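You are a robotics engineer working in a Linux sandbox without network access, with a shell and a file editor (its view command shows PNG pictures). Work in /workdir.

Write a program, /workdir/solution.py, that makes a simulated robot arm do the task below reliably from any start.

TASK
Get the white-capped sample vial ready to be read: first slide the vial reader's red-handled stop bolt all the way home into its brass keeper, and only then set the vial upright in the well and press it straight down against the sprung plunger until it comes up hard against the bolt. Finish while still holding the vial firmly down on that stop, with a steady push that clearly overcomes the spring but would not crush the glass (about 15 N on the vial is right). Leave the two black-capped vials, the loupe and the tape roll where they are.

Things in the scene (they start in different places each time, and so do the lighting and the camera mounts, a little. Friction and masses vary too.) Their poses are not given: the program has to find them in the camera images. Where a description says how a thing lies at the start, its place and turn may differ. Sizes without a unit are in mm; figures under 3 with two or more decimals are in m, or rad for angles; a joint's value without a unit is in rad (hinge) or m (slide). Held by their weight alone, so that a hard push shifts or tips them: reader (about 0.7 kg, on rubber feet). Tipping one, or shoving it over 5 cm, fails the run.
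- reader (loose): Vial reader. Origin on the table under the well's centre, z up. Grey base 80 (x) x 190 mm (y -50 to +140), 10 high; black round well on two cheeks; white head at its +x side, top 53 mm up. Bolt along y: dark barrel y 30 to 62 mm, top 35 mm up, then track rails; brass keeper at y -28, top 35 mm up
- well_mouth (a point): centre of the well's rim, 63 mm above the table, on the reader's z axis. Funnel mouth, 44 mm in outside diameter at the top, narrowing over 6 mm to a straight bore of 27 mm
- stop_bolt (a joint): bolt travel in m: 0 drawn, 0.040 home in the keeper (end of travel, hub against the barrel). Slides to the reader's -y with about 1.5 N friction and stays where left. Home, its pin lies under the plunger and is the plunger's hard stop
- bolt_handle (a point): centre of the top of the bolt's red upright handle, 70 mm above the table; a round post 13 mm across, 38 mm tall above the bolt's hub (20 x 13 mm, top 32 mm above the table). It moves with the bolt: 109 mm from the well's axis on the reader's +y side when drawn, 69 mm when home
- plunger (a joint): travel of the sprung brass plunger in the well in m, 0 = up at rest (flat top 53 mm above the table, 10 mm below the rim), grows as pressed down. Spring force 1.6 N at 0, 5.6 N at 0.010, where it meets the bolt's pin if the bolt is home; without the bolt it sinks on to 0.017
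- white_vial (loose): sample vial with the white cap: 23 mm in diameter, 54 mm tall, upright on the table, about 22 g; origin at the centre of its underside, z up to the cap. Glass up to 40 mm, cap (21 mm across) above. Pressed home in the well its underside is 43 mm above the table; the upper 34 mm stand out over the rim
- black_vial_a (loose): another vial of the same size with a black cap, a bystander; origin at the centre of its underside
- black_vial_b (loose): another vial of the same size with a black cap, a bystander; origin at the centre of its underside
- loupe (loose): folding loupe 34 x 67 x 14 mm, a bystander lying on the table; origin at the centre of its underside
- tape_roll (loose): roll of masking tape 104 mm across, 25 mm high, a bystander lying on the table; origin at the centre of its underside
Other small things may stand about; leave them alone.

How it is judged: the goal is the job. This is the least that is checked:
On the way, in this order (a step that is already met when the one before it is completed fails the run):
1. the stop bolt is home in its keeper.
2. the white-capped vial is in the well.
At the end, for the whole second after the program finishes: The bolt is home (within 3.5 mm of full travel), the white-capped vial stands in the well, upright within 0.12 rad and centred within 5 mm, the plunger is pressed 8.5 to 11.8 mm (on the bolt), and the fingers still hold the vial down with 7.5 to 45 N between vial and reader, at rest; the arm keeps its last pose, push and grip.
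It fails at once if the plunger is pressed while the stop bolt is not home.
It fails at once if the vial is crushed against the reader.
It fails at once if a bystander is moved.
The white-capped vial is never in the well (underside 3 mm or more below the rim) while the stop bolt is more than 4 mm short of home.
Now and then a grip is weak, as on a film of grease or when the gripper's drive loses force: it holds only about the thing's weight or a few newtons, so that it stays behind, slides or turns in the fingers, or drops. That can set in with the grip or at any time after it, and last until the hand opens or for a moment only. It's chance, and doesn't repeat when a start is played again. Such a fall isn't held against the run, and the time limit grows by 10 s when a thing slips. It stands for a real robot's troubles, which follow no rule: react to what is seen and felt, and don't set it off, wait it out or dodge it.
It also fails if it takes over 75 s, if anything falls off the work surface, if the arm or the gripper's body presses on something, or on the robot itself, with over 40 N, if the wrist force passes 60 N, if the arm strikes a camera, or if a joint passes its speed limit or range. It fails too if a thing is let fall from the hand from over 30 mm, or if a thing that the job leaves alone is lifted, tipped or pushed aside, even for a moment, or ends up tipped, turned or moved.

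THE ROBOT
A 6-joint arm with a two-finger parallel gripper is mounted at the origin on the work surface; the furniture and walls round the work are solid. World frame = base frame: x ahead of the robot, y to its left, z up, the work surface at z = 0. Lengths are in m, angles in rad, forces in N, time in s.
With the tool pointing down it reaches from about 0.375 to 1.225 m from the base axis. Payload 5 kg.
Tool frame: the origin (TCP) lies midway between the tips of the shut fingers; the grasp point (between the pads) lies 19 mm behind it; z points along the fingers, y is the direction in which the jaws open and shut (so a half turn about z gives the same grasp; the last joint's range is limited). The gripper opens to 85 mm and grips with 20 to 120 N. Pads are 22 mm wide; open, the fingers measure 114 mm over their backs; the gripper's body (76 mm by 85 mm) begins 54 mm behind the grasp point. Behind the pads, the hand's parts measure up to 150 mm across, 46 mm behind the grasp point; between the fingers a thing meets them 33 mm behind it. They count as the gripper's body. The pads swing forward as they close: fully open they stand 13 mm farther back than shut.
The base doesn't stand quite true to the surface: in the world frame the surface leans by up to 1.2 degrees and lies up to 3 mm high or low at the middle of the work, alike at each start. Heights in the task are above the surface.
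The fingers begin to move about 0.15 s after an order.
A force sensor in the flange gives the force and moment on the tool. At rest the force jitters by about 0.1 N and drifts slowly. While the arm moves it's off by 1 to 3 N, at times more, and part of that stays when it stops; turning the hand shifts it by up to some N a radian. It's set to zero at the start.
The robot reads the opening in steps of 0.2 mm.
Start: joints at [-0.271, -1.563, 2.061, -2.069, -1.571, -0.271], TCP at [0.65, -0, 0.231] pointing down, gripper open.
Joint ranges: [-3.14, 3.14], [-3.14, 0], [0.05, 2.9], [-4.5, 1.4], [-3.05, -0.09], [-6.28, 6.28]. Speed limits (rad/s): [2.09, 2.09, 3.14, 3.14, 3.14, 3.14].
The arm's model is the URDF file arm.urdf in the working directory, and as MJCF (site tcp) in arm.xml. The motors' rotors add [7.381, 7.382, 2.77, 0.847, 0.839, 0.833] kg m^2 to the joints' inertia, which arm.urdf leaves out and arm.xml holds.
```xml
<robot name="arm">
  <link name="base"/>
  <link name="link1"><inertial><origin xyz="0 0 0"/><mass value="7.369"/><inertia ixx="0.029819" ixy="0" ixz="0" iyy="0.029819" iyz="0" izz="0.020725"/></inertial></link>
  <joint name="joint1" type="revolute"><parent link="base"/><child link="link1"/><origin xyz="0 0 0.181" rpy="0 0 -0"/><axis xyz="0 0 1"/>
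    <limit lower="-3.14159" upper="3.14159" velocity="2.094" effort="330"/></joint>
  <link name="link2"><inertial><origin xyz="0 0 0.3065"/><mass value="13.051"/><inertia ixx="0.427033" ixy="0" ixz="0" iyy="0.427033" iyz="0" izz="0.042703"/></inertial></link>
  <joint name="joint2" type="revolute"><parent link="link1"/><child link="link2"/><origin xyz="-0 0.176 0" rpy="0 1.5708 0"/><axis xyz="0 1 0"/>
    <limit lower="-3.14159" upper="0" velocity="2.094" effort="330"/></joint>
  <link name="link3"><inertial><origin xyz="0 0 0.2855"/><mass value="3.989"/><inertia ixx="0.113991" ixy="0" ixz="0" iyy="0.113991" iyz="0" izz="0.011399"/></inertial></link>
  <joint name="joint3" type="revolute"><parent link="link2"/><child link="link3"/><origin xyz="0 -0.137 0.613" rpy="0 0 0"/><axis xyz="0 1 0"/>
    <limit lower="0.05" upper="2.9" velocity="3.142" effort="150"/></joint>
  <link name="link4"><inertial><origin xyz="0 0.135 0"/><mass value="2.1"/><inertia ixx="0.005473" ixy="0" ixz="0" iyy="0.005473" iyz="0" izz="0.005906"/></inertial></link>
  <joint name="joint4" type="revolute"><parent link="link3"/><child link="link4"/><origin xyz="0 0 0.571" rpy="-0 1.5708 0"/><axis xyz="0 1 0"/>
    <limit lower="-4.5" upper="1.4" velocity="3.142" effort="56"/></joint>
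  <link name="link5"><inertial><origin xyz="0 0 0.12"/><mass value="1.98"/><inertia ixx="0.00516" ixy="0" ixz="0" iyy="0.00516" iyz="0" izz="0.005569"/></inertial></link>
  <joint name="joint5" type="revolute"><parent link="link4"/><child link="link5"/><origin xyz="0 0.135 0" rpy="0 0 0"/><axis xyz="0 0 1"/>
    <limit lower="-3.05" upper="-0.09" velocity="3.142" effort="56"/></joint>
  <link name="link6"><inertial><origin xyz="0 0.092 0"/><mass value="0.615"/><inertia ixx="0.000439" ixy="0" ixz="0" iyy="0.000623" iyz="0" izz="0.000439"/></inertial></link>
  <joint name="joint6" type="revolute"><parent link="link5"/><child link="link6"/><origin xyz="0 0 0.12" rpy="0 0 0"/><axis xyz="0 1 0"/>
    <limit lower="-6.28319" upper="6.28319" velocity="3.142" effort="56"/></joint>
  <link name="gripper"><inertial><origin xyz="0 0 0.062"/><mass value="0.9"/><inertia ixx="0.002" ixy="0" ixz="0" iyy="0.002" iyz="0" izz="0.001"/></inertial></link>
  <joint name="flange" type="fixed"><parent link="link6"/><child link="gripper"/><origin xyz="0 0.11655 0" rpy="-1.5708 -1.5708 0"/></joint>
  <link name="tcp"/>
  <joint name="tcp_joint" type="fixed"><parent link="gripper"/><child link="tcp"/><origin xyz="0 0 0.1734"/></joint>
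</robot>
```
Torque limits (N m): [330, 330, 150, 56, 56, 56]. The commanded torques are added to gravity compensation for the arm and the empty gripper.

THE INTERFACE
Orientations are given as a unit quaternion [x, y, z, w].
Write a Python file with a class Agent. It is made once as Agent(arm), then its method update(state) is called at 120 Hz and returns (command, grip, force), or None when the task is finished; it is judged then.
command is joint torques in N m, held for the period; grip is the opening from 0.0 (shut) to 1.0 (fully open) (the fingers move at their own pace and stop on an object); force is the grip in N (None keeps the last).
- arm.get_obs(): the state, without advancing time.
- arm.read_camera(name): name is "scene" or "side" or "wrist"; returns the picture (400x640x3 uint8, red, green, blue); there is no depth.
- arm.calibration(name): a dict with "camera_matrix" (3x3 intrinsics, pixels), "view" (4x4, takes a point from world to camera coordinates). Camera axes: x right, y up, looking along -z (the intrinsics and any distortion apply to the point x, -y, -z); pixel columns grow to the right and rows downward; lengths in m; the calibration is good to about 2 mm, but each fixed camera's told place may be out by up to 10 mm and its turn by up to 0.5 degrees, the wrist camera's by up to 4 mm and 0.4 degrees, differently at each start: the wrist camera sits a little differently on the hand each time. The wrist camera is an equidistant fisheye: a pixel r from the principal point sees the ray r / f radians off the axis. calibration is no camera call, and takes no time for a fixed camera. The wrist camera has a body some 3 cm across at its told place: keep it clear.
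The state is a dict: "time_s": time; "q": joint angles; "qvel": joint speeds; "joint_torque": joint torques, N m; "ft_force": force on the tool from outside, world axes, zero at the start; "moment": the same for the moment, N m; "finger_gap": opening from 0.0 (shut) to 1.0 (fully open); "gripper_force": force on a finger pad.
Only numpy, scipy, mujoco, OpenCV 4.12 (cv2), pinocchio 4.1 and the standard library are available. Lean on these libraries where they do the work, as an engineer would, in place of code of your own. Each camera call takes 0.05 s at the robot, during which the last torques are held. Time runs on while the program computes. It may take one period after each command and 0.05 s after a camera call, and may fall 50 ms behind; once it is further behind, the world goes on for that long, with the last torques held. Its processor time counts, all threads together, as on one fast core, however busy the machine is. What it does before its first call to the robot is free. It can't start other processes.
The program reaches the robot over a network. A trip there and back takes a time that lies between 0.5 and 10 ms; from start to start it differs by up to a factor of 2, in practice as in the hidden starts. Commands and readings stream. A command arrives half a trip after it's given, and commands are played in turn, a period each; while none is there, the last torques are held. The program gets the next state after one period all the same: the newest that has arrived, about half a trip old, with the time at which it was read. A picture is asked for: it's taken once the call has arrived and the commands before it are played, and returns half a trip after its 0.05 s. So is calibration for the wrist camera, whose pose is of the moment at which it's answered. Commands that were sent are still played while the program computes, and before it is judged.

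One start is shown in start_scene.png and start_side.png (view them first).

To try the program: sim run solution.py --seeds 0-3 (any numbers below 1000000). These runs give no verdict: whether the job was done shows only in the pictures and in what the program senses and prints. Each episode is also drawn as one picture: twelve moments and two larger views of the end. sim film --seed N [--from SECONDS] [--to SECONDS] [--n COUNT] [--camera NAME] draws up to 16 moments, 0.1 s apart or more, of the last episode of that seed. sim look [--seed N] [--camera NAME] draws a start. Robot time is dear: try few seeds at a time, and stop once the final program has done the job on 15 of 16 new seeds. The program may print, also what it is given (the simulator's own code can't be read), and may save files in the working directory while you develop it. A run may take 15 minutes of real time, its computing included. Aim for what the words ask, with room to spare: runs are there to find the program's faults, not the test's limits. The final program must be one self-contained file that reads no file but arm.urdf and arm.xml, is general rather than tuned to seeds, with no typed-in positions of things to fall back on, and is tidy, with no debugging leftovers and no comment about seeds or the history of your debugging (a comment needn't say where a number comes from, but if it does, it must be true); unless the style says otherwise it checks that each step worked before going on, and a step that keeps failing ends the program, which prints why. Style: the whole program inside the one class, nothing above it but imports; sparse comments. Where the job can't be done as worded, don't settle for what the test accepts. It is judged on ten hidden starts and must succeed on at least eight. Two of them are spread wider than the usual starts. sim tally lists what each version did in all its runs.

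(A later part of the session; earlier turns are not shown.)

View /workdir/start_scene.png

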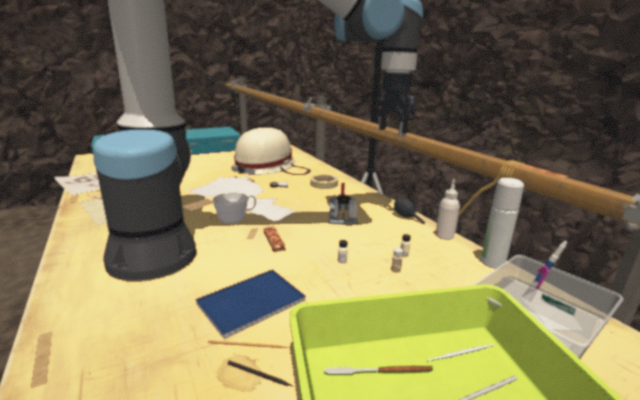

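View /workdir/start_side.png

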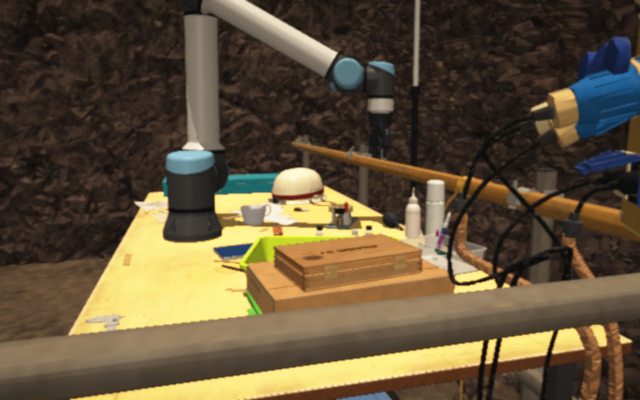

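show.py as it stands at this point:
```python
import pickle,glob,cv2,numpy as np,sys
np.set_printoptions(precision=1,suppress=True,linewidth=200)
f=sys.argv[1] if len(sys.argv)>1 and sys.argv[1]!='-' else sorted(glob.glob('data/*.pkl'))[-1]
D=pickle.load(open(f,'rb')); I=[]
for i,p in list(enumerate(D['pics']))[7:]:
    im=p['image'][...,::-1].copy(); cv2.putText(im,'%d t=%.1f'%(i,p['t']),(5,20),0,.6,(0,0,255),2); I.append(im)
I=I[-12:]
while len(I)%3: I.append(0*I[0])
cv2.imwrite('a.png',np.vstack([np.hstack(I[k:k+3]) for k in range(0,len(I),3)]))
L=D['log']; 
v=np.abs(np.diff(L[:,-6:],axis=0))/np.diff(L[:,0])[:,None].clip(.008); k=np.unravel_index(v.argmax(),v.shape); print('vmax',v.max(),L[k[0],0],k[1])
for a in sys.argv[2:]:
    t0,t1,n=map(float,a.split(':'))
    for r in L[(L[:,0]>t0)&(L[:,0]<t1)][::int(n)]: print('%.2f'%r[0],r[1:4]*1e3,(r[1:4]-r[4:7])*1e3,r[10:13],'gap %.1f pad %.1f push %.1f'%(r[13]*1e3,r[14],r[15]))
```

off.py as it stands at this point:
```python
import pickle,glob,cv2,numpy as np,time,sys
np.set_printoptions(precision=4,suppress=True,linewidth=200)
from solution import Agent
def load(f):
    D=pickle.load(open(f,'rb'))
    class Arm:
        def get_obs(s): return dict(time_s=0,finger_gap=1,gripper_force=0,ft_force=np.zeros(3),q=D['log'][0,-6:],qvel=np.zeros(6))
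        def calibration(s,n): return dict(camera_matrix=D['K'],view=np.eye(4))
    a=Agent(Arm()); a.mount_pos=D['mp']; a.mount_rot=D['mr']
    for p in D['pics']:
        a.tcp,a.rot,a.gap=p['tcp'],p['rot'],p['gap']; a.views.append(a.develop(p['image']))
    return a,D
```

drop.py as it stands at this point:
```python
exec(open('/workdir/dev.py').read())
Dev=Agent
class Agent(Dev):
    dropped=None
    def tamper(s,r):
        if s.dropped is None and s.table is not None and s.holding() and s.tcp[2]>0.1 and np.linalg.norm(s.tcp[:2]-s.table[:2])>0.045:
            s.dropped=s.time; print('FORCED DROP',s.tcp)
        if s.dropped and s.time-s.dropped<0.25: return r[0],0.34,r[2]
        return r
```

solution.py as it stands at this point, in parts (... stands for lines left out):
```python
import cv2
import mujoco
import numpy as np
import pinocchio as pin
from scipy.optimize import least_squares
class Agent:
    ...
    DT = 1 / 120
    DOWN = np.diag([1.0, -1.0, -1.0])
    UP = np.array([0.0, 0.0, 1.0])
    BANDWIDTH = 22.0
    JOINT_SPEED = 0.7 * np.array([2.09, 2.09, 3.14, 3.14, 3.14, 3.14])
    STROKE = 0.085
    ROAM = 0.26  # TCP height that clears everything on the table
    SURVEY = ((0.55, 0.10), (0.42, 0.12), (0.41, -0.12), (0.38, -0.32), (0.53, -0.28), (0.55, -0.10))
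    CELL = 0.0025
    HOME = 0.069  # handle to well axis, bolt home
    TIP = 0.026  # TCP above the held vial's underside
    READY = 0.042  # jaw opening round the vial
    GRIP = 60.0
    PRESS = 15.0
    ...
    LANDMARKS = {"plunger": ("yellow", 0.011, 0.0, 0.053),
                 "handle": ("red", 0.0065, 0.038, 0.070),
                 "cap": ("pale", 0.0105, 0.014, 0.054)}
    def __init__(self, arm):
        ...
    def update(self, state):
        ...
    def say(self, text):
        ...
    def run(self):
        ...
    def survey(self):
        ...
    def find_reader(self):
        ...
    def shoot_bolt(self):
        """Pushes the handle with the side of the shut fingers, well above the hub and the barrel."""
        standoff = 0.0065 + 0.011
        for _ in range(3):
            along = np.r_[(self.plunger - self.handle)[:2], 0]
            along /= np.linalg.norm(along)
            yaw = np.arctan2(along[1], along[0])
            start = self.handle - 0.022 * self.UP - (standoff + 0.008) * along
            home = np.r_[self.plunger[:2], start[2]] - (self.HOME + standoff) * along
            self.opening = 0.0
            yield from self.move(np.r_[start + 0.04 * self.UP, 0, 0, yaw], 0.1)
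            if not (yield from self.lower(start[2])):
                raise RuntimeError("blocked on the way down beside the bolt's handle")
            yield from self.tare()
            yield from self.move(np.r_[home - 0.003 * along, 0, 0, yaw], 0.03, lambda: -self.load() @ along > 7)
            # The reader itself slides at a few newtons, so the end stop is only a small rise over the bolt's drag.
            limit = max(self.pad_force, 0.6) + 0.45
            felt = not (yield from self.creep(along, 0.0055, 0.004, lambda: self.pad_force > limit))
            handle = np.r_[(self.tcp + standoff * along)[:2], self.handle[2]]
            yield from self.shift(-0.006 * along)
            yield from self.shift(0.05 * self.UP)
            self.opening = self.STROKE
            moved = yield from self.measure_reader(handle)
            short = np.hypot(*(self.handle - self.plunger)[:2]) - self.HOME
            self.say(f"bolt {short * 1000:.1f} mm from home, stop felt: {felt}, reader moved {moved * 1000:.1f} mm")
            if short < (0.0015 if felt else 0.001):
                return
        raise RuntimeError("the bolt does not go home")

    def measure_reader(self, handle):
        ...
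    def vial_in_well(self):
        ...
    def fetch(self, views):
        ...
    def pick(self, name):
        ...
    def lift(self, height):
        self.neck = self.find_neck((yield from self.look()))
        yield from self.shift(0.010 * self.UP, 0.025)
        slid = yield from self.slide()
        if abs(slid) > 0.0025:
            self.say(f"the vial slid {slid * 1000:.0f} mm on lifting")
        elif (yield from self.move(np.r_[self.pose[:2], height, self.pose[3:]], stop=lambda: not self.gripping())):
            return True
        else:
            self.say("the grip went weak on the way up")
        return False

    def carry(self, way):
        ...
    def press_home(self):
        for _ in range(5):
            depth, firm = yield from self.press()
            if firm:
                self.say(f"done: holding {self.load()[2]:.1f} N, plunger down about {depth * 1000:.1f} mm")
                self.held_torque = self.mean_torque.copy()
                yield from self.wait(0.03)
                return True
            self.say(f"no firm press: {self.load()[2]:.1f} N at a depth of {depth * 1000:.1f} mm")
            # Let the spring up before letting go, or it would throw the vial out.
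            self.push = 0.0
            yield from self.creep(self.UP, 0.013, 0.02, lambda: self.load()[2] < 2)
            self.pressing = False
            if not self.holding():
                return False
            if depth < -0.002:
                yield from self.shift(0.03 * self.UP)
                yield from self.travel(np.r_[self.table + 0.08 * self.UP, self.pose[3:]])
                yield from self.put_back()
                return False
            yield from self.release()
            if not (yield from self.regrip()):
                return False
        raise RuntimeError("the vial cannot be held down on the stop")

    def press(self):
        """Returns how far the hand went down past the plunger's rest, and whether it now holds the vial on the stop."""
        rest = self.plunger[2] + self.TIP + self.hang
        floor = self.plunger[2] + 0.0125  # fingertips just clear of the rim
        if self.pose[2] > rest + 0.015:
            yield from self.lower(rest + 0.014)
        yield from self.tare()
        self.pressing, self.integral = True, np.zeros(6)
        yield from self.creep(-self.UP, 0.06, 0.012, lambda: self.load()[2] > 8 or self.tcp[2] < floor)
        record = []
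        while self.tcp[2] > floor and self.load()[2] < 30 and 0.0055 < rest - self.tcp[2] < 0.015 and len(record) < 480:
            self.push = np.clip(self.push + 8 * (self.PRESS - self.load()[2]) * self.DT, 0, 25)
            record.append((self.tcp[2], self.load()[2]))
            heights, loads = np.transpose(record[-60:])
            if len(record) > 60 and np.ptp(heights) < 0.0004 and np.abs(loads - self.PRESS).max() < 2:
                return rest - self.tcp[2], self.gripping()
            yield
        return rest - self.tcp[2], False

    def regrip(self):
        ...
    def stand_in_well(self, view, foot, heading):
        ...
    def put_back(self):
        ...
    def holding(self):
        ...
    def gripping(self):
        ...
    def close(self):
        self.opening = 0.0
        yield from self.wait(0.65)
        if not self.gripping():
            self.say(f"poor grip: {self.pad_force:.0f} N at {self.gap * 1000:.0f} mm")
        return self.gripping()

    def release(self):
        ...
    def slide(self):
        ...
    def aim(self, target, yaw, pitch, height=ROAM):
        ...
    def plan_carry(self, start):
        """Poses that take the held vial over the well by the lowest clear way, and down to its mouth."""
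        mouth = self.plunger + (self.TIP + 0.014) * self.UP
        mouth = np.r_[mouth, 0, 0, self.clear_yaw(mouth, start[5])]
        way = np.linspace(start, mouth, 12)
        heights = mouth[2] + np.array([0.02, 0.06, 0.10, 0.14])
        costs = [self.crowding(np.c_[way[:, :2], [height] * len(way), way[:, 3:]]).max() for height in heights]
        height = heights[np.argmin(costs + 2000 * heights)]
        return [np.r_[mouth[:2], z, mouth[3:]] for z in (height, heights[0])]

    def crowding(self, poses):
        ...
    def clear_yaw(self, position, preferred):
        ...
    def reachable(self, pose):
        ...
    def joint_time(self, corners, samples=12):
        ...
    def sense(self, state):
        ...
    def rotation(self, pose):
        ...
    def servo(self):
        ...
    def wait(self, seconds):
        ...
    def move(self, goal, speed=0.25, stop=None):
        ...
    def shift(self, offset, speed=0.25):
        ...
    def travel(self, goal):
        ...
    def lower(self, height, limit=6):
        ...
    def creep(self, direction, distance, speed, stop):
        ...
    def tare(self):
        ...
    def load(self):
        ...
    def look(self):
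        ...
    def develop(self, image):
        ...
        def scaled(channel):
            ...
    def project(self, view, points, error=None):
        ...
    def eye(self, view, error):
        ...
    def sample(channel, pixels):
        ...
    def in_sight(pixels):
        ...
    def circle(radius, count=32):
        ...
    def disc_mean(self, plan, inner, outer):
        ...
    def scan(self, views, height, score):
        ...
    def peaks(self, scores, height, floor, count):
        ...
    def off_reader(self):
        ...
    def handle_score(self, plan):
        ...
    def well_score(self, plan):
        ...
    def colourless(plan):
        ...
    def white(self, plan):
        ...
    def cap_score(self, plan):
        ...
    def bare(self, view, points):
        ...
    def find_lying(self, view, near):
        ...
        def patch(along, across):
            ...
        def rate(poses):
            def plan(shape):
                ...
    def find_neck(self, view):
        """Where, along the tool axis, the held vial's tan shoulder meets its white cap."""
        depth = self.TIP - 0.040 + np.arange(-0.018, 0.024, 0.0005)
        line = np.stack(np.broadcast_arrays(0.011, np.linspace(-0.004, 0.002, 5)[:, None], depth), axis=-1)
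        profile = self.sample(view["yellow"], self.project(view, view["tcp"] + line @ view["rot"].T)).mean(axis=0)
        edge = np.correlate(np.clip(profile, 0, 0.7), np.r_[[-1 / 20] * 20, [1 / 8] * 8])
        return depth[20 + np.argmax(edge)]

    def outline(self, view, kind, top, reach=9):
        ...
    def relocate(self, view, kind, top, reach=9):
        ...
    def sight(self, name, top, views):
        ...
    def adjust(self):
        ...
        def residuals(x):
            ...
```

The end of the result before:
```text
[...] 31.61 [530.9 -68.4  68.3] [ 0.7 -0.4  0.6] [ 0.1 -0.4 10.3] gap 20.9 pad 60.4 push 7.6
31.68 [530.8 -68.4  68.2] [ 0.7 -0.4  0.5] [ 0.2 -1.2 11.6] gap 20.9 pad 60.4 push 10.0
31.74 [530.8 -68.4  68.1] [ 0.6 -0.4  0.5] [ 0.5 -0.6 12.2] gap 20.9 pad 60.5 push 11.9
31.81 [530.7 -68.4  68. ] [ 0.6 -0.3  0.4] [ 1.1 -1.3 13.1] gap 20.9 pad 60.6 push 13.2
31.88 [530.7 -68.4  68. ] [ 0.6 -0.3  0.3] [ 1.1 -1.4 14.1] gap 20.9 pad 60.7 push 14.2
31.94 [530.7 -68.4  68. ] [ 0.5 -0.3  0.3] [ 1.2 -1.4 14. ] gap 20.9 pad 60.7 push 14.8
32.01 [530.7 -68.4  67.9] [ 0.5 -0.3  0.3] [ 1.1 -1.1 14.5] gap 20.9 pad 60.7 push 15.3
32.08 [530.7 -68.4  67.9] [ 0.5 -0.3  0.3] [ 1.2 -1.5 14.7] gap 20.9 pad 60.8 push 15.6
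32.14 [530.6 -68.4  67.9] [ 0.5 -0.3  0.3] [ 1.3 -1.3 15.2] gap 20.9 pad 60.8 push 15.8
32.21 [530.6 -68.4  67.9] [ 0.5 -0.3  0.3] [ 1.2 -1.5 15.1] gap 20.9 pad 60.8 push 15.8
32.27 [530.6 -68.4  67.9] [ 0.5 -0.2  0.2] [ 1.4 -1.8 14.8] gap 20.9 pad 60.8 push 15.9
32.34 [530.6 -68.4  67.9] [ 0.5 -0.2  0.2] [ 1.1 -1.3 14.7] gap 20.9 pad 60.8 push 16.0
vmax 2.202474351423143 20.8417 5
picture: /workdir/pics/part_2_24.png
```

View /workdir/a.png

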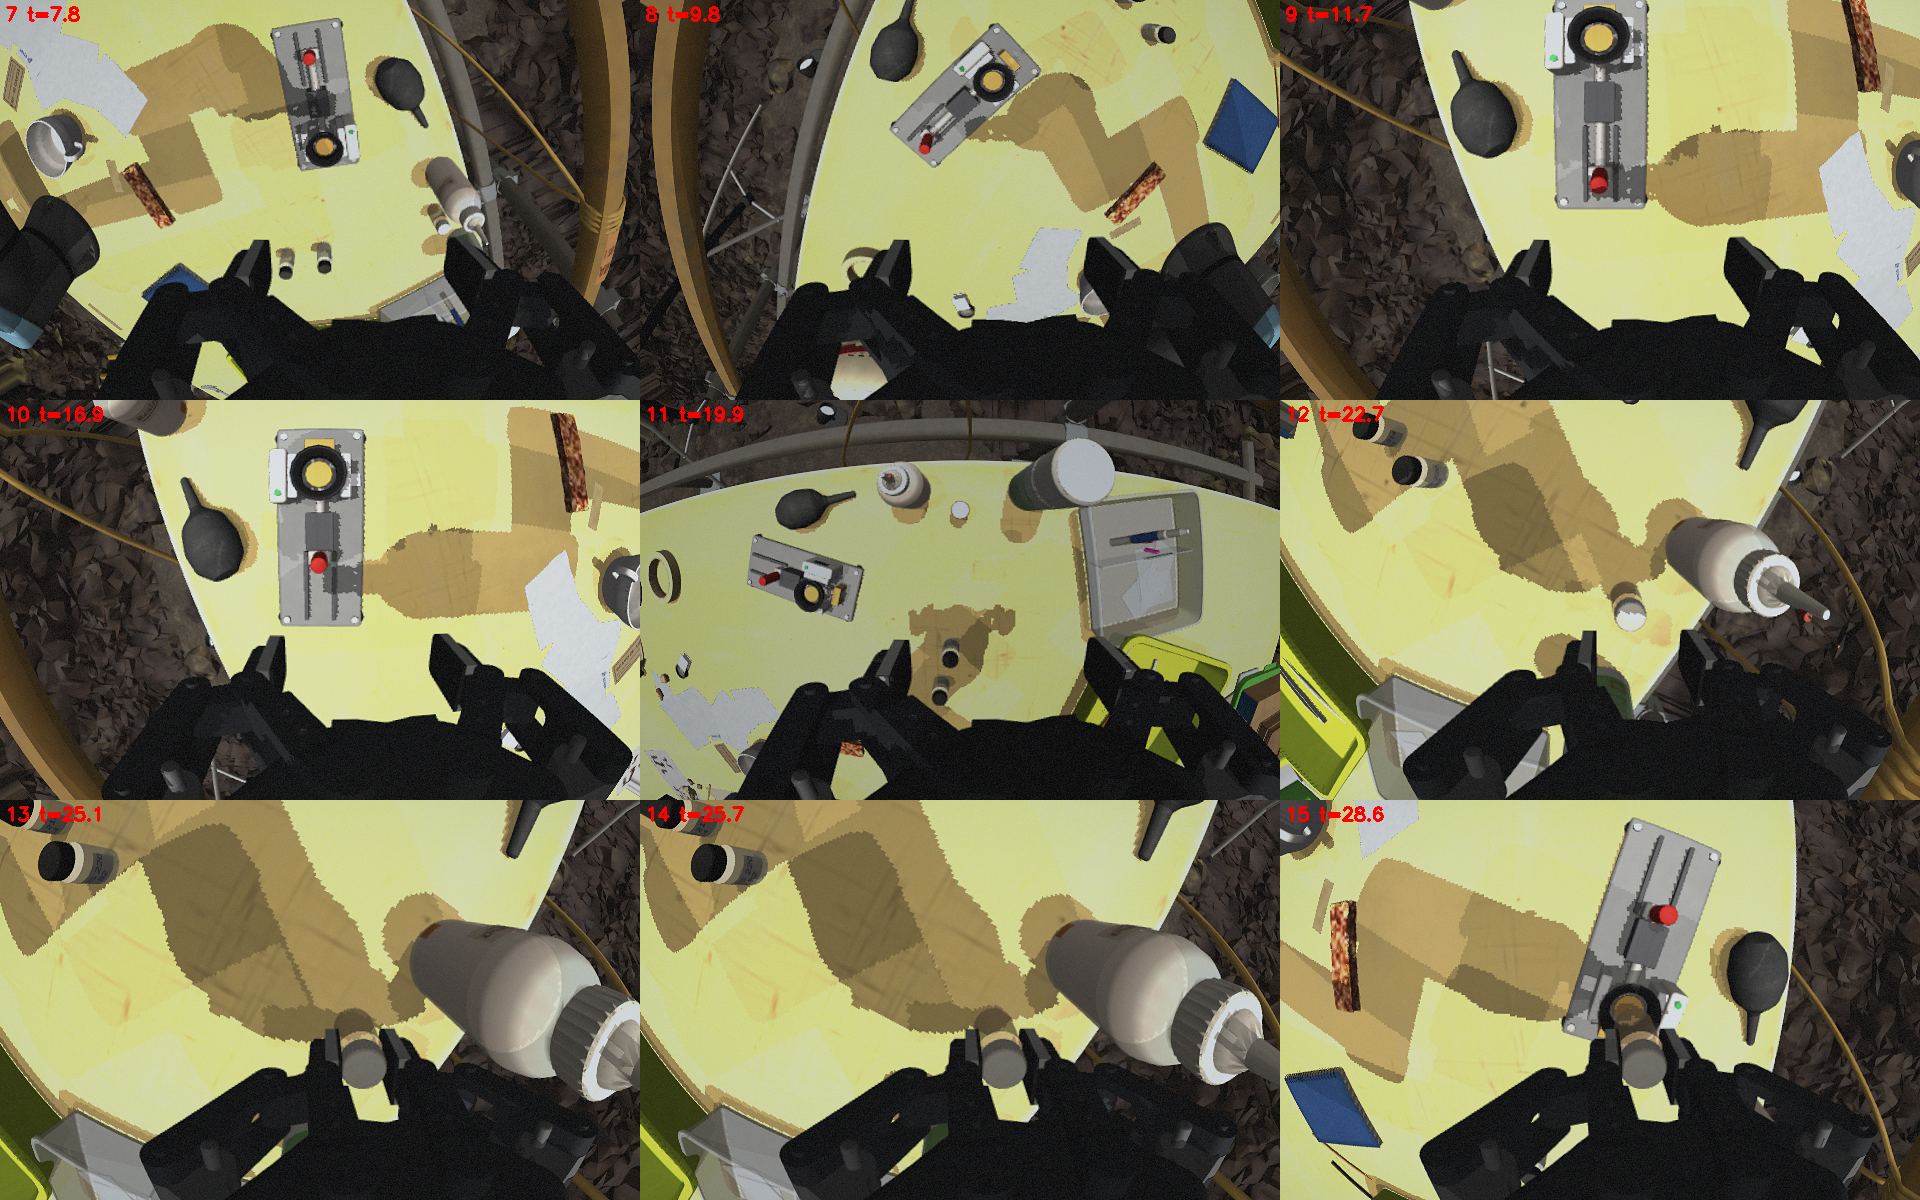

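```bash
cd /workdir; python show.py data/r1799215296_68651.pkl 21.5:28:10 | cut -c1-100;  python show.py data/r1799215300_68653.pkl 22.6:25.8:8| cut -c1-100
cat > t3.py <<'E'
from off import *
rows=[]
for f in sys.argv[1:]:
    a,D=load(f); a.mount_error=D['err']; row=[]
    for v,p in zip(a.views,D['pics']):
        if p['gap']<.03 and len(row)<3:
            depth = a.TIP - 0.040 + np.arange(-0.018, 0.024, 0.001)
            line = np.stack(np.broadcast_arrays(0.011, np.linspace(-0.004, 0.002, 5)[:, None], depth), axis=-1)
            px=a.project(v, v["tcp"] + line @ v["rot"].T)
            print('%.4f'%a.find_neck(v),(a.sample(v['yellow'],px).mean(0)*10).round().astype(int))
            row.append(cv2.resize(p['image'][200:320,310:430,::-1],None,fx=3,fy=3,interpolation=cv2.INTER_CUBIC))
    rows.append(np.hstack(row))
cv2.imwrite('a.png',np.vstack(rows))
E
python t3.py data/r1799215300_68653.pkl data/r1799214766_68644.pkl data/r1799215247_68652.pkl
```

View /workdir/a.png

View /workdir/pics/part_2_24.png

```text
vmax 2.202474351423143 20.8417 5
21.51 [ 662.1 -272.5  240.2] [0. 0. 0.] [ 1.9 -1.7  0.6] gap 42.0 pad 0.0 push 0.0
21.59 [ 662.7 -272.3  240.1] [0.  0.  0.1] [ 1.2 -1.  -0.4] gap 42.0 pad 0.0 push 0.0
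21.68 [ 662.9 -272.3  240. ] [ 0. -0.  0.] [ 0.7 -1.5 -0.3] gap 42.0 pad 0.0 push 0.0
21.76 [ 662.9 -272.3  239.9] [ 0. -0.  0.] [ 0.6 -1.7  0.4] gap 42.0 pad 0.0 push 0.0
21.84 [ 662.9 -272.3  235.8] [ 0.  -0.   0.1] [ 1.3 -1.2  1.7] gap 42.0 pad 0.0 push 0.0
21.93 [ 662.8 -272.3  223.4] [-0.  0. -0.] [ 0.8 -1.2  2.3] gap 42.0 pad 0.0 push 0.0
22.01 [ 662.8 -272.3  202.5] [-0.1  0.  -0.1] [ 0.4 -1.   2.2] gap 42.0 pad 0.0 push 0.0
22.09 [ 662.8 -272.3  175.9] [-0.1 -0.  -0. ] [ 2.  -2.9 -0.4] gap 42.0 pad 0.0 push 0.0
22.18 [ 662.8 -272.4  147.7] [-0. -0. -0.] [ 1.3 -0.9  0.1] gap 42.0 pad 0.0 push 0.0
22.26 [ 662.8 -272.3  122.8] [-0. -0.  0.] [ 1.2 -1.3 -3. ] gap 42.0 pad 0.0 push 0.0
22.34 [ 662.9 -272.3  104.8] [0. 0. 0.] [ 1.5 -0.7 -1.7] gap 42.0 pad 0.0 push 0.0
22.43 [ 662.9 -272.3   95.7] [0.  0.  0.1] [ 1.1 -0.5 -2.2] gap 42.0 pad 0.0 push 0.0
22.51 [ 662.9 -272.3   93.8] [ 0.1 -0.   0.1] [ 1.1 -0.8  0.2] gap 42.0 pad 0.0 push 0.0
22.59 [ 662.9 -272.3   93.7] [0. 0. 0.] [ 0.9 -0.7  0.4] gap 42.0 pad 0.0 push 0.0
22.73 [ 662.9 -272.3   93.6] [ 0.  -0.  -0.1] [ 1.4 -0.6  0.4] gap 42.0 pad 0.0 push 0.0
22.81 [ 662.8 -272.4   93.6] [ 0.1 -0.  -0. ] [ 1.  -0.5  0.3] gap 42.0 pad 0.0 push 0.0
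22.89 [ 662.8 -272.4   93.6] [-0. -0.  0.] [ 1.1 -0.8  0.4] gap 42.0 pad 0.0 push 0.0
22.98 [ 662.7 -272.4   93.3] [-0. -0. -0.] [ 1.6 -0.4  0.6] gap 42.0 pad 0.0 push 0.0
23.06 [ 662.7 -272.4   92.1] [-0.  -0.  -0.1] [ 1.5 -0.9  0.7] gap 42.0 pad 0.0 push 0.0
23.14 [ 662.7 -272.3   89.8] [-0.  0. -0.] [ 2.3 -1.1  1.1] gap 42.0 pad 0.0 push 0.0
23.23 [ 662.8 -272.3   86. ] [0. 0. 0.] [ 1.8 -0.8  0.9] gap 42.0 pad 0.0 push 0.0
23.31 [ 662.7 -272.4   80.8] [-0. -0.  0.] [ 1.9 -1.7 -0.1] gap 42.0 pad 0.0 push 0.0
23.39 [ 662.8 -272.4   74.4] [-0. -0.  0.] [ 0.7 -1.2  0.3] gap 42.0 pad 0.0 push 0.0
23.48 [ 662.7 -272.3   67.2] [-0.  0. -0.] [ 0.6 -2.2 -0.1] gap 42.0 pad 0.0 push 0.0
23.56 [ 662.7 -272.3   59.4] [-0.  0. -0.] [ 0.5 -1.1 -0.1] gap 42.0 pad 0.0 push 0.0
23.64 [ 662.8 -272.3   51.7] [-0.  0.  0.] [ 1.7 -2.4  0.9] gap 42.0 pad 0.0 push 0.0
23.73 [ 662.7 -272.3   44.3] [-0.  0.  0.] [ 2.4 -0.7 -0.1] gap 42.0 pad 0.0 push 0.0
23.81 [ 662.8 -272.4   37.8] [ 0. -0.  0.] [ 1.5 -1.2 -0.1] gap 42.0 pad 0.0 push 0.0
23.89 [ 662.7 -272.4   32.3] [-0. -0.  0.] [ 1.7 -0.9  0. ] gap 42.0 pad 0.0 push 0.0
23.98 [ 662.7 -272.3   28.1] [-0.   0.1 -0. ] [ 1.4 -1.5  0. ] gap 42.0 pad 0.0 push 0.0
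24.06 [ 662.8 -272.4   25.4] [ 0. -0.  0.] [ 1.3 -0.9 -0.1] gap 42.0 pad 0.0 push 0.0
24.14 [ 662.8 -272.4   24. ] [ 0. -0.  0.] [ 1.  -0.9 -0.6] gap 42.0 pad 0.0 push 0.0
24.23 [ 662.8 -272.4   23.6] [ 0. -0.  0.] [ 1.3 -1.1  0. ] gap 42.0 pad 0.0 push 0.0
24.31 [ 662.8 -272.4   23.6] [ 0. -0.  0.] [ 1.2 -0.8  0. ] gap 42.0 pad 0.0 push 0.0
24.39 [ 662.7 -272.3   23.5] [-0.  0. -0.] [ 1. -1. -0.] gap 42.0 pad 0.0 push 0.0
24.48 [ 662.8 -272.4   23.5] [ 0. -0.  0.] [ 1.  -1.   0.1] gap 37.3 pad 0.0 push 0.0
24.56 [ 662.8 -272.4   23.5] [ 0. -0. -0.] [ 1.2 -0.7 -0.1] gap 25.0 pad 0.0 push 0.0
24.64 [ 663.  -272.6   23.9] [ 0.3 -0.2  0.3] [ 1.6 -0.9  0.2] gap 20.7 pad 58.6 push 0.0
24.73 [ 663.  -272.6   23.8] [ 0.3 -0.2  0.3] [ 1.3 -0.9  3.1] gap 20.7 pad 59.0 push 0.0
24.81 [ 663.  -272.6   23.8] [ 0.2 -0.2  0.3] [ 1.8 -0.8  2.5] gap 20.7 pad 58.9 push 0.0
24.89 [ 663.  -272.6   23.8] [ 0.3 -0.2  0.3] [ 1.7 -0.7  2.6] gap 20.7 pad 58.9 push 0.0
24.98 [ 663.  -272.5   23.8] [ 0.3 -0.2  0.3] [ 1.8 -1.2  3.6] gap 20.7 pad 59.0 push 0.0
25.06 [ 663.  -272.6   23.8] [ 0.3 -0.2  0.3] [ 1.8 -1.4  4.5] gap 20.7 pad 59.1 push 0.0
25.19 [ 662.8 -272.4   23.9] [ 0. -0. -0.] [ 1.5 -1.  -0.4] gap 20.7 pad 58.7 push 0.0
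25.27 [ 662.4 -272.1   25.9] [-0.4  0.3 -0.4] [ 1.  -1.1 -1.2] gap 20.7 pad 58.7 push 0.0
25.36 [ 662.4 -272.1   29.7] [-0.4  0.3 -0.4] [ 1.9 -2.  -1.3] gap 20.7 pad 58.7 push 0.0
25.44 [ 662.5 -272.2   32.7] [-0.2  0.2 -0.2] [ 1.5 -1.9 -0.4] gap 20.7 pad 58.7 push 0.0
25.52 [ 662.6 -272.2   33.3] [-0.2  0.2 -0.3] [ 1.4 -1.6 -0.6] gap 20.7 pad 58.7 push 0.0
25.61 [ 662.7 -272.2   33.4] [-0.1  0.1 -0.1] [ 1.3 -1.3 -0.4] gap 20.7 pad 58.7 push 0.0
25.74 [ 662.7 -272.3   33.5] [-0.  0. -0.] [ 1.4 -1.2 -0.1] gap 20.7 pad 58.7 push 0.0
25.82 [ 662.7 -272.3   35. ] [-0.1  0.  -0.1] [ 1.3 -1.3 -2. ] gap 20.7 pad 58.7 push 0.0
25.91 [ 662.7 -272.3   43.1] [-0.  0. -0.] [ 1.3 -1.4 -1.4] gap 20.7 pad 58.7 push 0.0
25.99 [ 662.8 -272.4   60. ] [ 0.1 -0.   0. ] [ 1.7 -1.  -3.2] gap 20.7 pad 58.7 push 0.0
26.07 [ 662.9 -272.5   85.1] [ 0.1 -0.2  0.1] [ 0.6 -1.8 -1.3] gap 20.7 pad 58.7 push 0.0
26.16 [ 662.9 -272.5  115.9] [ 0.1 -0.1  0.1] [ 0.  -1.4 -0.5] gap 20.7 pad 58.7 push 0.0
26.24 [ 662.9 -272.5  148.9] [ 0.1 -0.1 -0. ] [-0.9 -2.7 -0.7] gap 20.7 pad 58.7 push 0.0
26.32 [ 662.9 -272.4  179.8] [ 0.1 -0.1 -0. ] [-0.1 -2.2  1.9] gap 20.7 pad 58.7 push 0.0
26.41 [ 662.8 -272.4  205.1] [ 0. -0. -0.] [ 1.4 -2.6  1.2] gap 20.7 pad 58.7 push 0.0
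26.49 [ 662.7 -272.3  222.1] [-0.  0. -0.] [ 1.  -1.3  1.5] gap 20.7 pad 58.7 push 0.0
26.57 [ 662.6 -272.3  230.3] [-0.1  0.1 -0. ] [ 1.5 -1.3  1.9] gap 20.7 pad 58.7 push 0.0
26.66 [ 662.6 -272.2  232. ] [-0.1  0.1 -0.1] [ 1.4 -1.2 -0.7] gap 20.7 pad 58.7 push 0.0
26.74 [ 662.6 -272.1  232.1] [-0.   0.1 -0. ] [ 2.5 -2.3 -0.8] gap 20.7 pad 58.7 push 0.0
26.82 [ 660.7 -268.4  232.1] [-0. -0.  0.] [ 2.8 -3.4 -0.6] gap 20.7 pad 58.7 push 0.0
26.91 [ 655.3 -257.6  232.1] [-0.  0.  0.] [ 2.7 -3.6 -0.1] gap 20.7 pad 58.7 push 0.0
26.99 [ 645.9 -239.   232.2] [ 0.  -0.   0.1] [-0.1 -2.6  0.7] gap 20.7 pad 58.7 push 0.0
27.07 [ 633.1 -213.5  232.3] [ 0.1 -0.   0.1] [ 1.7 -1.4 -0.8] gap 20.7 pad 58.7 push 0.0
27.16 [ 618.2 -183.9  232.3] [0.1 0.  0.2] [ 0.9 -2.2 -0.3] gap 20.7 pad 58.6 push 0.0
27.24 [ 602.9 -153.5  232.2] [ 0.1 -0.   0.1] [1.2 0.  0.3] gap 20.7 pad 58.6 push 0.0
27.32 [ 588.8 -125.8  232.1] [ 0. -0.  0.] [0.6 0.2 0.9] gap 20.7 pad 58.6 push 0.0
27.41 [ 577.7 -103.8  232.1] [-0. -0. -0.] [-0.6 -0.4  0.9] gap 20.7 pad 58.6 push 0.0
27.49 [570.4 -89.5 232. ] [-0.1 -0.  -0.1] [-0.8 -0.3 -0.9] gap 20.7 pad 58.7 push 0.0
27.57 [567.1 -82.9 232. ] [-0.1 -0.  -0.1] [-0.2 -0.2 -0.5] gap 20.7 pad 58.7 push 0.0
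27.66 [566.5 -81.7 232. ] [-0.  -0.  -0.1] [ 0.6 -1.4 -0.5] gap 20.7 pad 58.7 push 0.0
27.74 [566.5 -81.7 231.6] [-0.   0.   0.1] [ 0.8 -1.7  1.4] gap 20.7 pad 58.7 push 0.0
27.82 [566.5 -81.6 225.7] [-0.1  0.   0. ] [ 0.3 -2.2  2.9] gap 20.7 pad 58.7 push 0.0
27.91 [566.5 -81.6 211. ] [-0.1  0.1 -0. ] [-1.1 -2.4  2.5] gap 20.7 pad 58.7 push 0.0
27.99 [566.4 -81.6 188.8] [-0.2  0.1 -0.1] [ 0.4 -1.   0.4] gap 20.7 pad 58.7 push 0.0
vmax 2.1951791188597407 18.4167 5
22.61 [ 552.3 -184.3   25.9] [-0.   0.1 -0. ] [-0.4  0.7 -0.5] gap 42.0 pad 0.0 push 0.0
22.68 [ 552.4 -184.3   25.4] [ 0.  0. -0.] [-0.6  0.6 -0.3] gap 42.0 pad 0.0 push 0.0
22.74 [ 552.4 -184.3   25.3] [ 0. -0. -0.] [-0.6  0.5 -0.2] gap 42.0 pad 0.0 push 0.0
22.81 [ 552.4 -184.3   25.3] [-0.  0. -0.] [-0.6  0.5 -0.2] gap 42.0 pad 0.0 push 0.0
22.88 [ 552.4 -184.3   25.3] [-0.  0. -0.] [-0.6  0.5 -0.4] gap 42.0 pad 0.0 push 0.0
22.94 [ 552.4 -184.4   25.3] [ 0. -0.  0.] [-0.5  0.4 -0.6] gap 38.5 pad 0.0 push 0.0
23.01 [ 552.4 -184.3   25.3] [ 0. -0.  0.] [-0.6  0.6 -0.7] gap 28.8 pad 0.0 push 0.0
23.07 [ 552.7 -184.5   25.6] [ 0.3 -0.1  0.3] [0.5 0.2 2.9] gap 20.7 pad 58.5 push 0.0
23.14 [ 552.7 -184.5   25.6] [ 0.3 -0.2  0.3] [0.3 0.4 2.5] gap 20.7 pad 58.9 push 0.0
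23.21 [ 552.7 -184.5   25.6] [ 0.3 -0.2  0.3] [-0.1  0.6  3.3] gap 20.7 pad 58.9 push 0.0
23.27 [ 552.7 -184.5   25.6] [ 0.3 -0.2  0.3] [-0.   0.8  3.1] gap 20.7 pad 59.0 push 0.0
23.34 [ 552.7 -184.5   25.6] [ 0.3 -0.2  0.3] [0.1 0.8 3.4] gap 20.7 pad 59.0 push 0.0
23.41 [ 552.7 -184.5   25.6] [ 0.3 -0.2  0.3] [0.3 0.6 4.3] gap 20.7 pad 59.0 push 0.0
23.48 [ 552.7 -184.5   25.6] [ 0.3 -0.2  0.3] [0.5 1.  5.3] gap 20.7 pad 59.1 push 0.0
23.54 [ 552.7 -184.5   25.6] [ 0.3 -0.2  0.3] [-0.3  1.3  4.4] gap 20.7 pad 59.1 push 0.0
23.66 [ 552.5 -184.3   25.6] [ 0.1 -0.   0.1] [ 0.2  0.5 -0.9] gap 20.7 pad 58.7 push 0.0
23.73 [ 552.  -184.    26.8] [-0.4  0.3 -0.4] [-0.1  0.7 -1.5] gap 20.7 pad 58.7 push 0.0
23.79 [ 551.9 -184.    29.5] [-0.5  0.3 -0.4] [-0.3  0.3 -0.7] gap 20.7 pad 58.7 push 0.0
23.86 [ 552.  -184.    32.6] [-0.4  0.3 -0.3] [ 0.2  1.1 -0.3] gap 20.7 pad 58.7 push 0.0
23.93 [ 552.1 -184.1   34.6] [-0.3  0.2 -0.2] [-0.3 -0.2  0.3] gap 20.7 pad 58.7 push 0.0
23.99 [ 552.2 -184.2   35.1] [-0.2  0.1 -0.2] [-0.7  0.  -0.2] gap 20.7 pad 58.7 push 0.0
24.06 [ 552.3 -184.3   35.2] [-0.1 -0.  -0.1] [-0.5  0.3 -0. ] gap 20.7 pad 58.7 push 0.0
24.12 [ 552.3 -184.3   35.2] [-0.1  0.  -0.1] [-1.1  0.5 -0.3] gap 20.7 pad 58.7 push 0.0
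24.24 [ 552.3 -184.2   35.4] [-0.1  0.1 -0.1] [-0.7  0.2 -0.9] gap 20.7 pad 58.7 push 0.0
24.31 [ 552.3 -184.2   38.1] [-0.1  0.1 -0.1] [-0.4  0.8 -1.9] gap 20.7 pad 58.7 push 0.0
24.38 [ 552.3 -184.3   46.5] [-0.  0. -0.] [ 0.4  0.5 -1.4] gap 20.7 pad 58.7 push 0.0
24.44 [ 552.5 -184.4   59.9] [ 0.1 -0.1  0.1] [ 0.7  1.3 -1.2] gap 20.7 pad 58.7 push 0.0
24.51 [ 552.5 -184.5   76.1] [ 0.2 -0.1  0.1] [-0.2 -0.  -1.2] gap 20.7 pad 58.7 push 0.0
24.57 [ 552.5 -184.4   91.8] [ 0.1 -0.1  0. ] [-0.5  0.2  1.9] gap 20.7 pad 58.7 push 0.0
24.64 [ 552.5 -184.4  103.9] [ 0.1 -0.1 -0. ] [-0.7  0.1  2.1] gap 20.7 pad 58.7 push 0.0
24.71 [ 552.4 -184.3  110.7] [ 0.   0.  -0.1] [-0.   0.3  1.1] gap 20.7 pad 58.7 push 0.0
24.77 [ 552.3 -184.3  112.4] [-0.1  0.  -0.2] [-0.1  0.2  0. ] gap 20.7 pad 58.7 push 0.0
24.84 [ 552.3 -184.2  112.4] [-0.1  0.  -0.1] [ 0.  -0.4 -0.4] gap 20.7 pad 58.7 push 0.0
24.91 [ 551.9 -182.4  112.6] [-0.1 -0.   0. ] [-0.6 -1.7 -0. ] gap 20.7 pad 58.7 push 0.0
24.98 [ 550.7 -175.8  112.6] [-0.  -0.   0.1] [-0.  -0.7  0.1] gap 20.7 pad 58.7 push 0.0
25.04 [ 548.4 -163.6  112.6] [-0.  -0.   0.1] [ 0.3 -0.7  0.7] gap 20.7 pad 58.7 push 0.0
25.11 [ 545.2 -146.7  112.6] [0. 0. 0.] [-0.  -0.6  1.4] gap 20.7 pad 58.7 push 0.0
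25.18 [ 541.4 -127.1  112.6] [0. 0. 0.] [ 1.  -1.3  0.8] gap 20.7 pad 58.7 push 0.0
25.24 [ 537.7 -107.4  112.6] [ 0.1 -0.   0.1] [-0.8  1.4 -1.6] gap 20.7 pad 58.7 push 0.0
25.31 [534.4 -90.1 112.6] [ 0.1 -0.   0. ] [ 0.1  2.  -0.3] gap 20.7 pad 58.7 push 0.0
25.38 [532.  -77.5 112.6] [ 0. -0.  0.] [-0.6  2.   0.5] gap 20.7 pad 58.7 push 0.0
25.44 [530.6 -70.4 112.5] [-0. -0. -0.] [-0.2  1.3  0.6] gap 20.7 pad 58.7 push 0.0
25.51 [530.1 -68.2 112.5] [-0.  -0.1 -0. ] [ 0.   0.9 -0.2] gap 20.7 pad 58.7 push 0.0
25.57 [530.1 -68.1 112.5] [-0.  -0.1 -0. ] [ 0.2 -0.1 -0. ] gap 20.7 pad 58.7 push 0.0
25.64 [530.1 -68.  112.5] [-0.  0. -0.] [-0.1 -0.2 -0.1] gap 20.7 pad 58.7 push 0.0
25.76 [530.1 -67.9 112.5] [-0.1  0.1 -0. ] [-0.1 -0.  -0.3] gap 21.7 pad 30.6 push 0.0
-0.0180 [2 2 2 2 2 2 2 2 2 2 2 2 2 4 7 8 9 9 9 9 9 9 8 8 8 8 8 8 8 8 8 8 8 8 8 8 8 8 8 8 8 8]
-0.0180 [2 2 2 2 2 1 2 2 2 2 2 2 2 4 7 8 9 9 9 9 9 9 8 8 8 8 8 8 8 8 8 8 8 8 8 8 8 8 8 8 8 8]
-0.0175 [2 2 2 2 2 2 2 2 2 2 2 2 2 3 5 6 7 7 7 7 7 7 7 6 6 6 6 6 6 6 6 6 6 5 5 5 6 6 6 6 7 7]
-0.0185 [3 3 3 3 3 3 3 3 3 3 3 3 4 5 7 8 8 8 8 8 8 8 8 8 8 8 8 8 8 8 8 8 8 8 8 8 8 8 8 8 8 8]
-0.0185 [3 3 3 3 3 3 3 3 3 3 3 3 4 5 7 8 8 8 8 8 8 8 8 8 8 8 8 8 8 8 8 8 8 8 8 8 8 8 8 8 8 8]
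-0.0155 [2 2 2 2 2 2 2 2 2 2 2 2 2 2 2 3 4 6 6 6 6 6 6 6 6 5 5 5 5 5 5 5 5 5 5 5 5 5 5 6 6 6]
-0.0185 [2 2 2 2 2 2 2 2 2 2 2 2 3 5 7 8 9 9 9 9 9 9 9 9 9 9 8 8 8 8 8 8 8 8 9 8 8 8 8 8 8 8]
-0.0185 [2 2 2 2 2 2 2 2 2 2 1 2 3 5 7 8 9 9 9 9 9 9 9 8 8 8 8 8 8 8 8 8 8 8 8 8 8 8 8 8 8 8]
-0.0175 [2 2 2 2 2 2 2 2 2 2 2 2 2 4 5 6 6 7 7 7 7 7 6 6 5 5 5 5 5 5 5 5 5 5 5 5 5 6 6 7 8 8]
```

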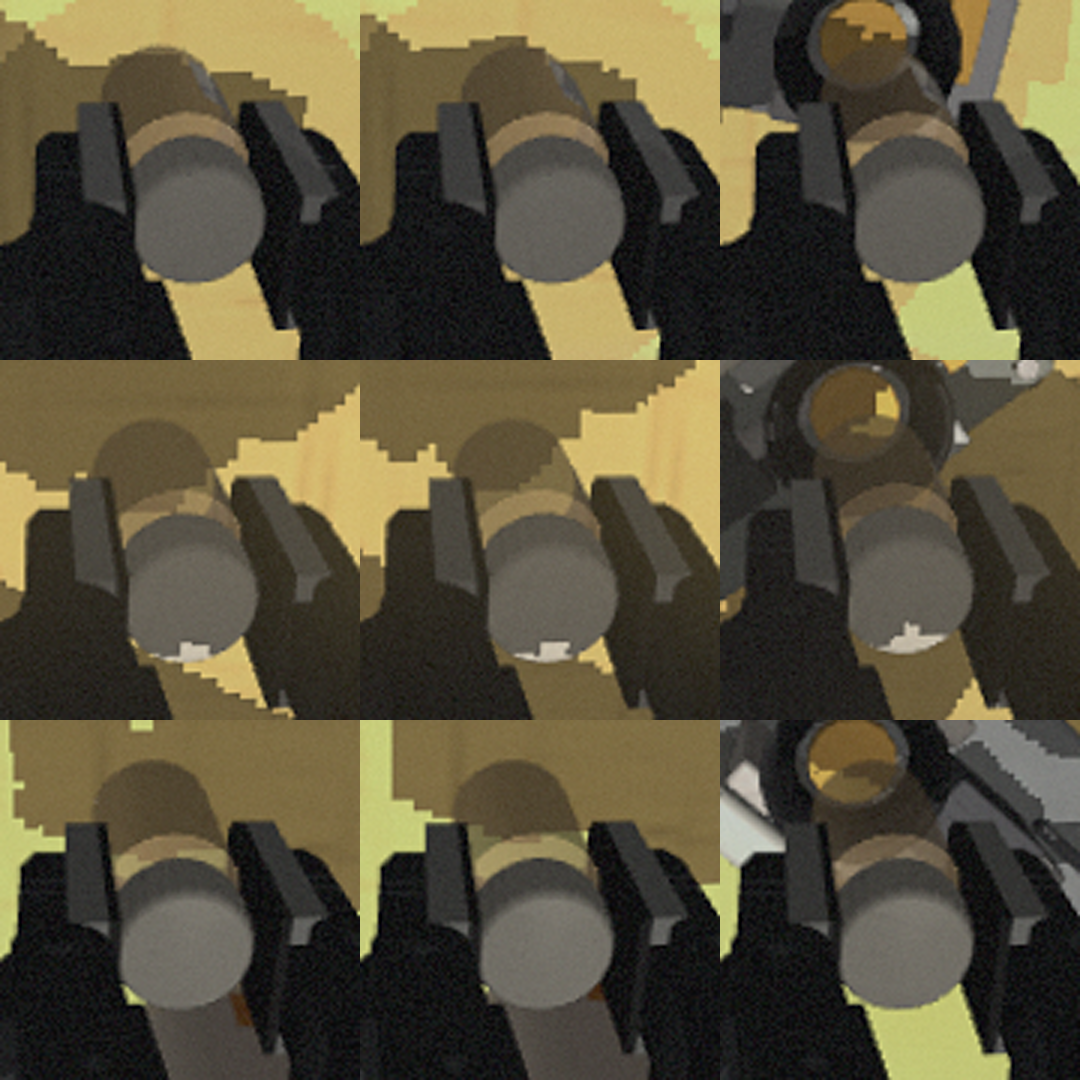

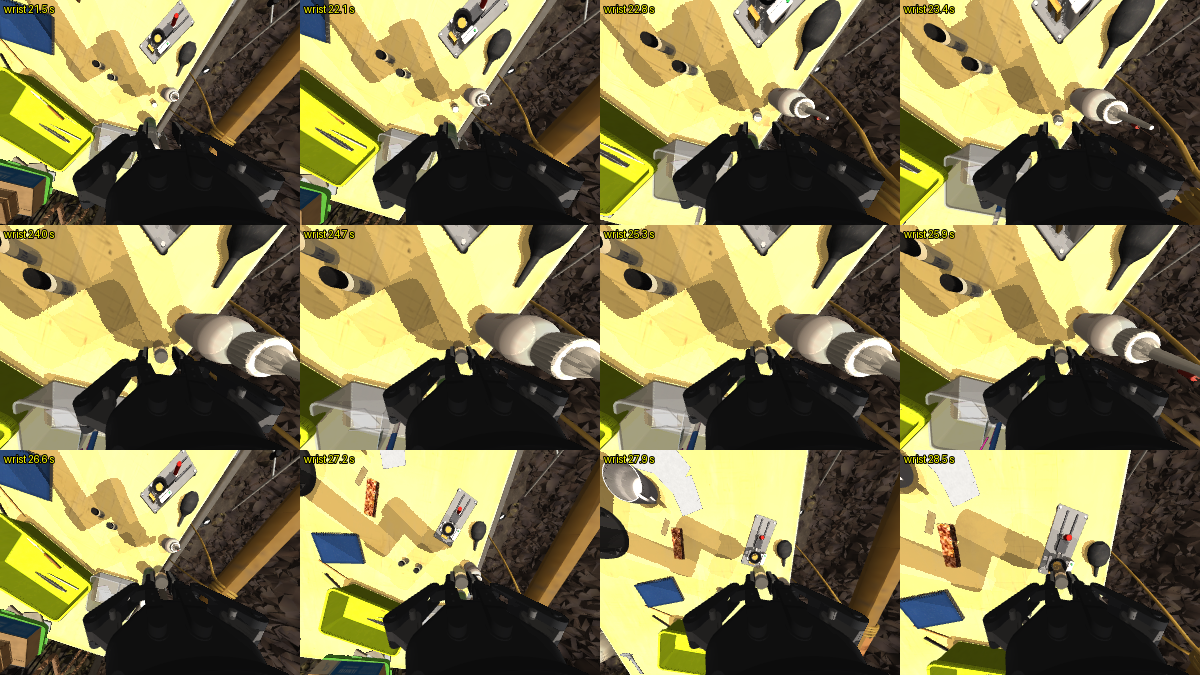

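```bash
cd /workdir; python - <<'E'
s=open('solution.py').read()
def rep(a,b):
    global s
    assert s.count(a)==1,a; s=s.replace(a,b)
rep("self.creep(along, 0.0055, 0.004","self.creep(along, 0.005, 0.004")
rep("            if depth < -0.002:\n","            if depth + (yield from self.slide()) - self.hang < -0.002:\n                self.say(\"the vial does not enter the well; setting it down to measure again\")\n")
rep("np.arange(-0.018, 0.024, 0.0005)","np.arange(-0.026, 0.024, 0.0005)")
rep("        self.neck = self.find_neck((yield from self.look()))\n        yield from self.shift(0.010","        yield from self.shift(0.010")
rep('''        yield from self.wait(0.65)
''','''        yield from self.wait(0.5)
        self.neck = self.find_neck((yield from self.look()))
''')
rep("yield from self.creep(-self.UP, 0.06, 0.012, lambda: self.load()[2] > 8 or self.tcp[2] < floor)","yield from self.creep(-self.UP, 0.06, 0.012, lambda: self.load()[2] > 8 or self.tcp[2] < floor or not self.holding())")
rep('''        if self.pose[2] > rest + 0.015:
            yield from self.lower(rest + 0.014)
''','''        if self.pose[2] > rest + 0.015:
            yield from self.move(np.r_[self.pose[:2], rest + 0.012, self.pose[3:]], 0.08)
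''')
rep("and down to its mouth.","and down towards it.")
open('solution.py','w').write(s)
E
cat > weak.py <<'E'
exec(open('/workdir/dev.py').read())
Dev=Agent
class Agent(Dev):
    t0=None; over=False
    def tamper(s,r):
        if s.plunger is None or s.over: return r
        mode={0.5:0}.get(0, 0 if s.plunger[1]>0.04 else 1 if s.plunger[1]>-0.06 else 2)
        if s.t0 is None and s.table is not None and s.holding():
            near=np.linalg.norm(s.tcp[:2]-s.plunger[:2])<.003
            if (mode==0 and s.tcp[2]>.055 and s.tcp[2]<.08) or (mode==1 and near) or (mode==2 and s.push>8):
                s.t0=s.time; print('EMULATED WEAK',mode,s.time)
        if s.t0:
            if r[1]>0.3: s.over=True; return r
            return r[0],0.2675,20
        return r
E
sim run weak.py --seeds 20,22,23 2>&1 | grep -v '  ba \['| sed 's/   crowd [0-9]* [0-9]*//g' | grep -v 'drawn' | cut -c1-200
```

```text
seed 20: ran (36.87 s, 0.12 s of it while the program computed)
  peaks (forces smoothed over 0.04 s; joint_speed as a share of its limit): {'wrist_N': 16.56, 'joint_speed': 0.69}
  printed:
     11.3 s  reader found, plunger at [0.5586 0.0471 0.0535], handle at [0.5258 0.1464 0.0727]
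     16.6 s  bolt -0.4 mm from home, stop felt: True, reader moved 0.1 mm
     21.1 s  vial stands at [ 0.4604 -0.304  -0.001 ], gripping at yaw 0.00
       neck -0.0180 gap 0.0207 pad 59
       neck -0.0180 gap 0.0207 pad 59
    EMULATED WEAK 0 24.2333
     24.6 s  the grip went weak on the way up
     27.0 s  vial stands at [ 0.4606 -0.3042 -0.001 ], gripping at yaw 0.00
       neck -0.0180 gap 0.0207 pad 59
       neck -0.0180 gap 0.0207 pad 59
       neck -0.0180 gap 0.0207 pad 59
     32.1 s  over the well: the vial has slid 0.0 mm, grip 59 N
     35.5 s  done: holding 15.1 N, plunger down about 9.9 mm
    /workdir/data/r1799215440_68654.pkl
seed 22: ran (37.63 s, 0.13 s of it while the program computed)
  peaks (forces smoothed over 0.04 s; joint_speed as a share of its limit): {'wrist_N': 16.98, 'joint_speed': 0.68}
  printed:
     11.4 s  reader found, plunger at [ 0.5518 -0.143   0.0513], handle at [ 0.5243 -0.0423  0.0709]
     16.7 s  bolt -0.3 mm from home, stop felt: True, reader moved 0.2 mm
     20.9 s  vial stands at [ 0.4706 -0.3434 -0.001 ], gripping at yaw 0.26
       neck -0.0185 gap 0.0207 pad 59
       neck -0.0185 gap 0.0207 pad 59
       neck -0.0185 gap 0.0207 pad 59
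     25.5 s  over the well: the vial has slid 0.0 mm, grip 59 N
    EMULATED WEAK 2 28.175
     32.0 s  no firm press: 4.9 N at a depth of 11.7 mm
       neck -0.0205 gap 0.0228 pad 3
       neck -0.0175 gap 0.0209 pad 59
     36.3 s  done: holding 15.2 N, plunger down about 10.7 mm
    /workdir/data/r1799215445_68651.pkl
seed 23: ran (35.65 s, 0.14 s of it while the program computed)
  peaks (forces smoothed over 0.04 s; joint_speed as a share of its limit): {'wrist_N': 15.91, 'joint_speed': 0.7}
  printed:
     12.0 s  reader found, plunger at [ 0.5243 -0.0421  0.0523], handle at [0.5901 0.0366 0.0701]
     17.2 s  bolt 0.2 mm from home, stop felt: True, reader moved 0.0 mm
     22.2 s  vial stands at [ 0.5138 -0.2578 -0.0015], gripping at yaw 0.00
       neck -0.0180 gap 0.0207 pad 59
       neck -0.0180 gap 0.0207 pad 59
    EMULATED WEAK 1 26.6
       neck -0.0175 gap 0.0228 pad 2
     26.9 s  over the well: the vial has slid 0.5 mm, grip 2 N
     29.8 s  no firm press: 7.1 N at a depth of 14.1 mm
       neck -0.0230 gap 0.0228 pad 3
       neck -0.0195 gap 0.0209 pad 59
     34.3 s  done: holding 15.0 N, plunger down about 10.6 mm
    /workdir/data/r1799215440_68650.pkl
3 run
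```

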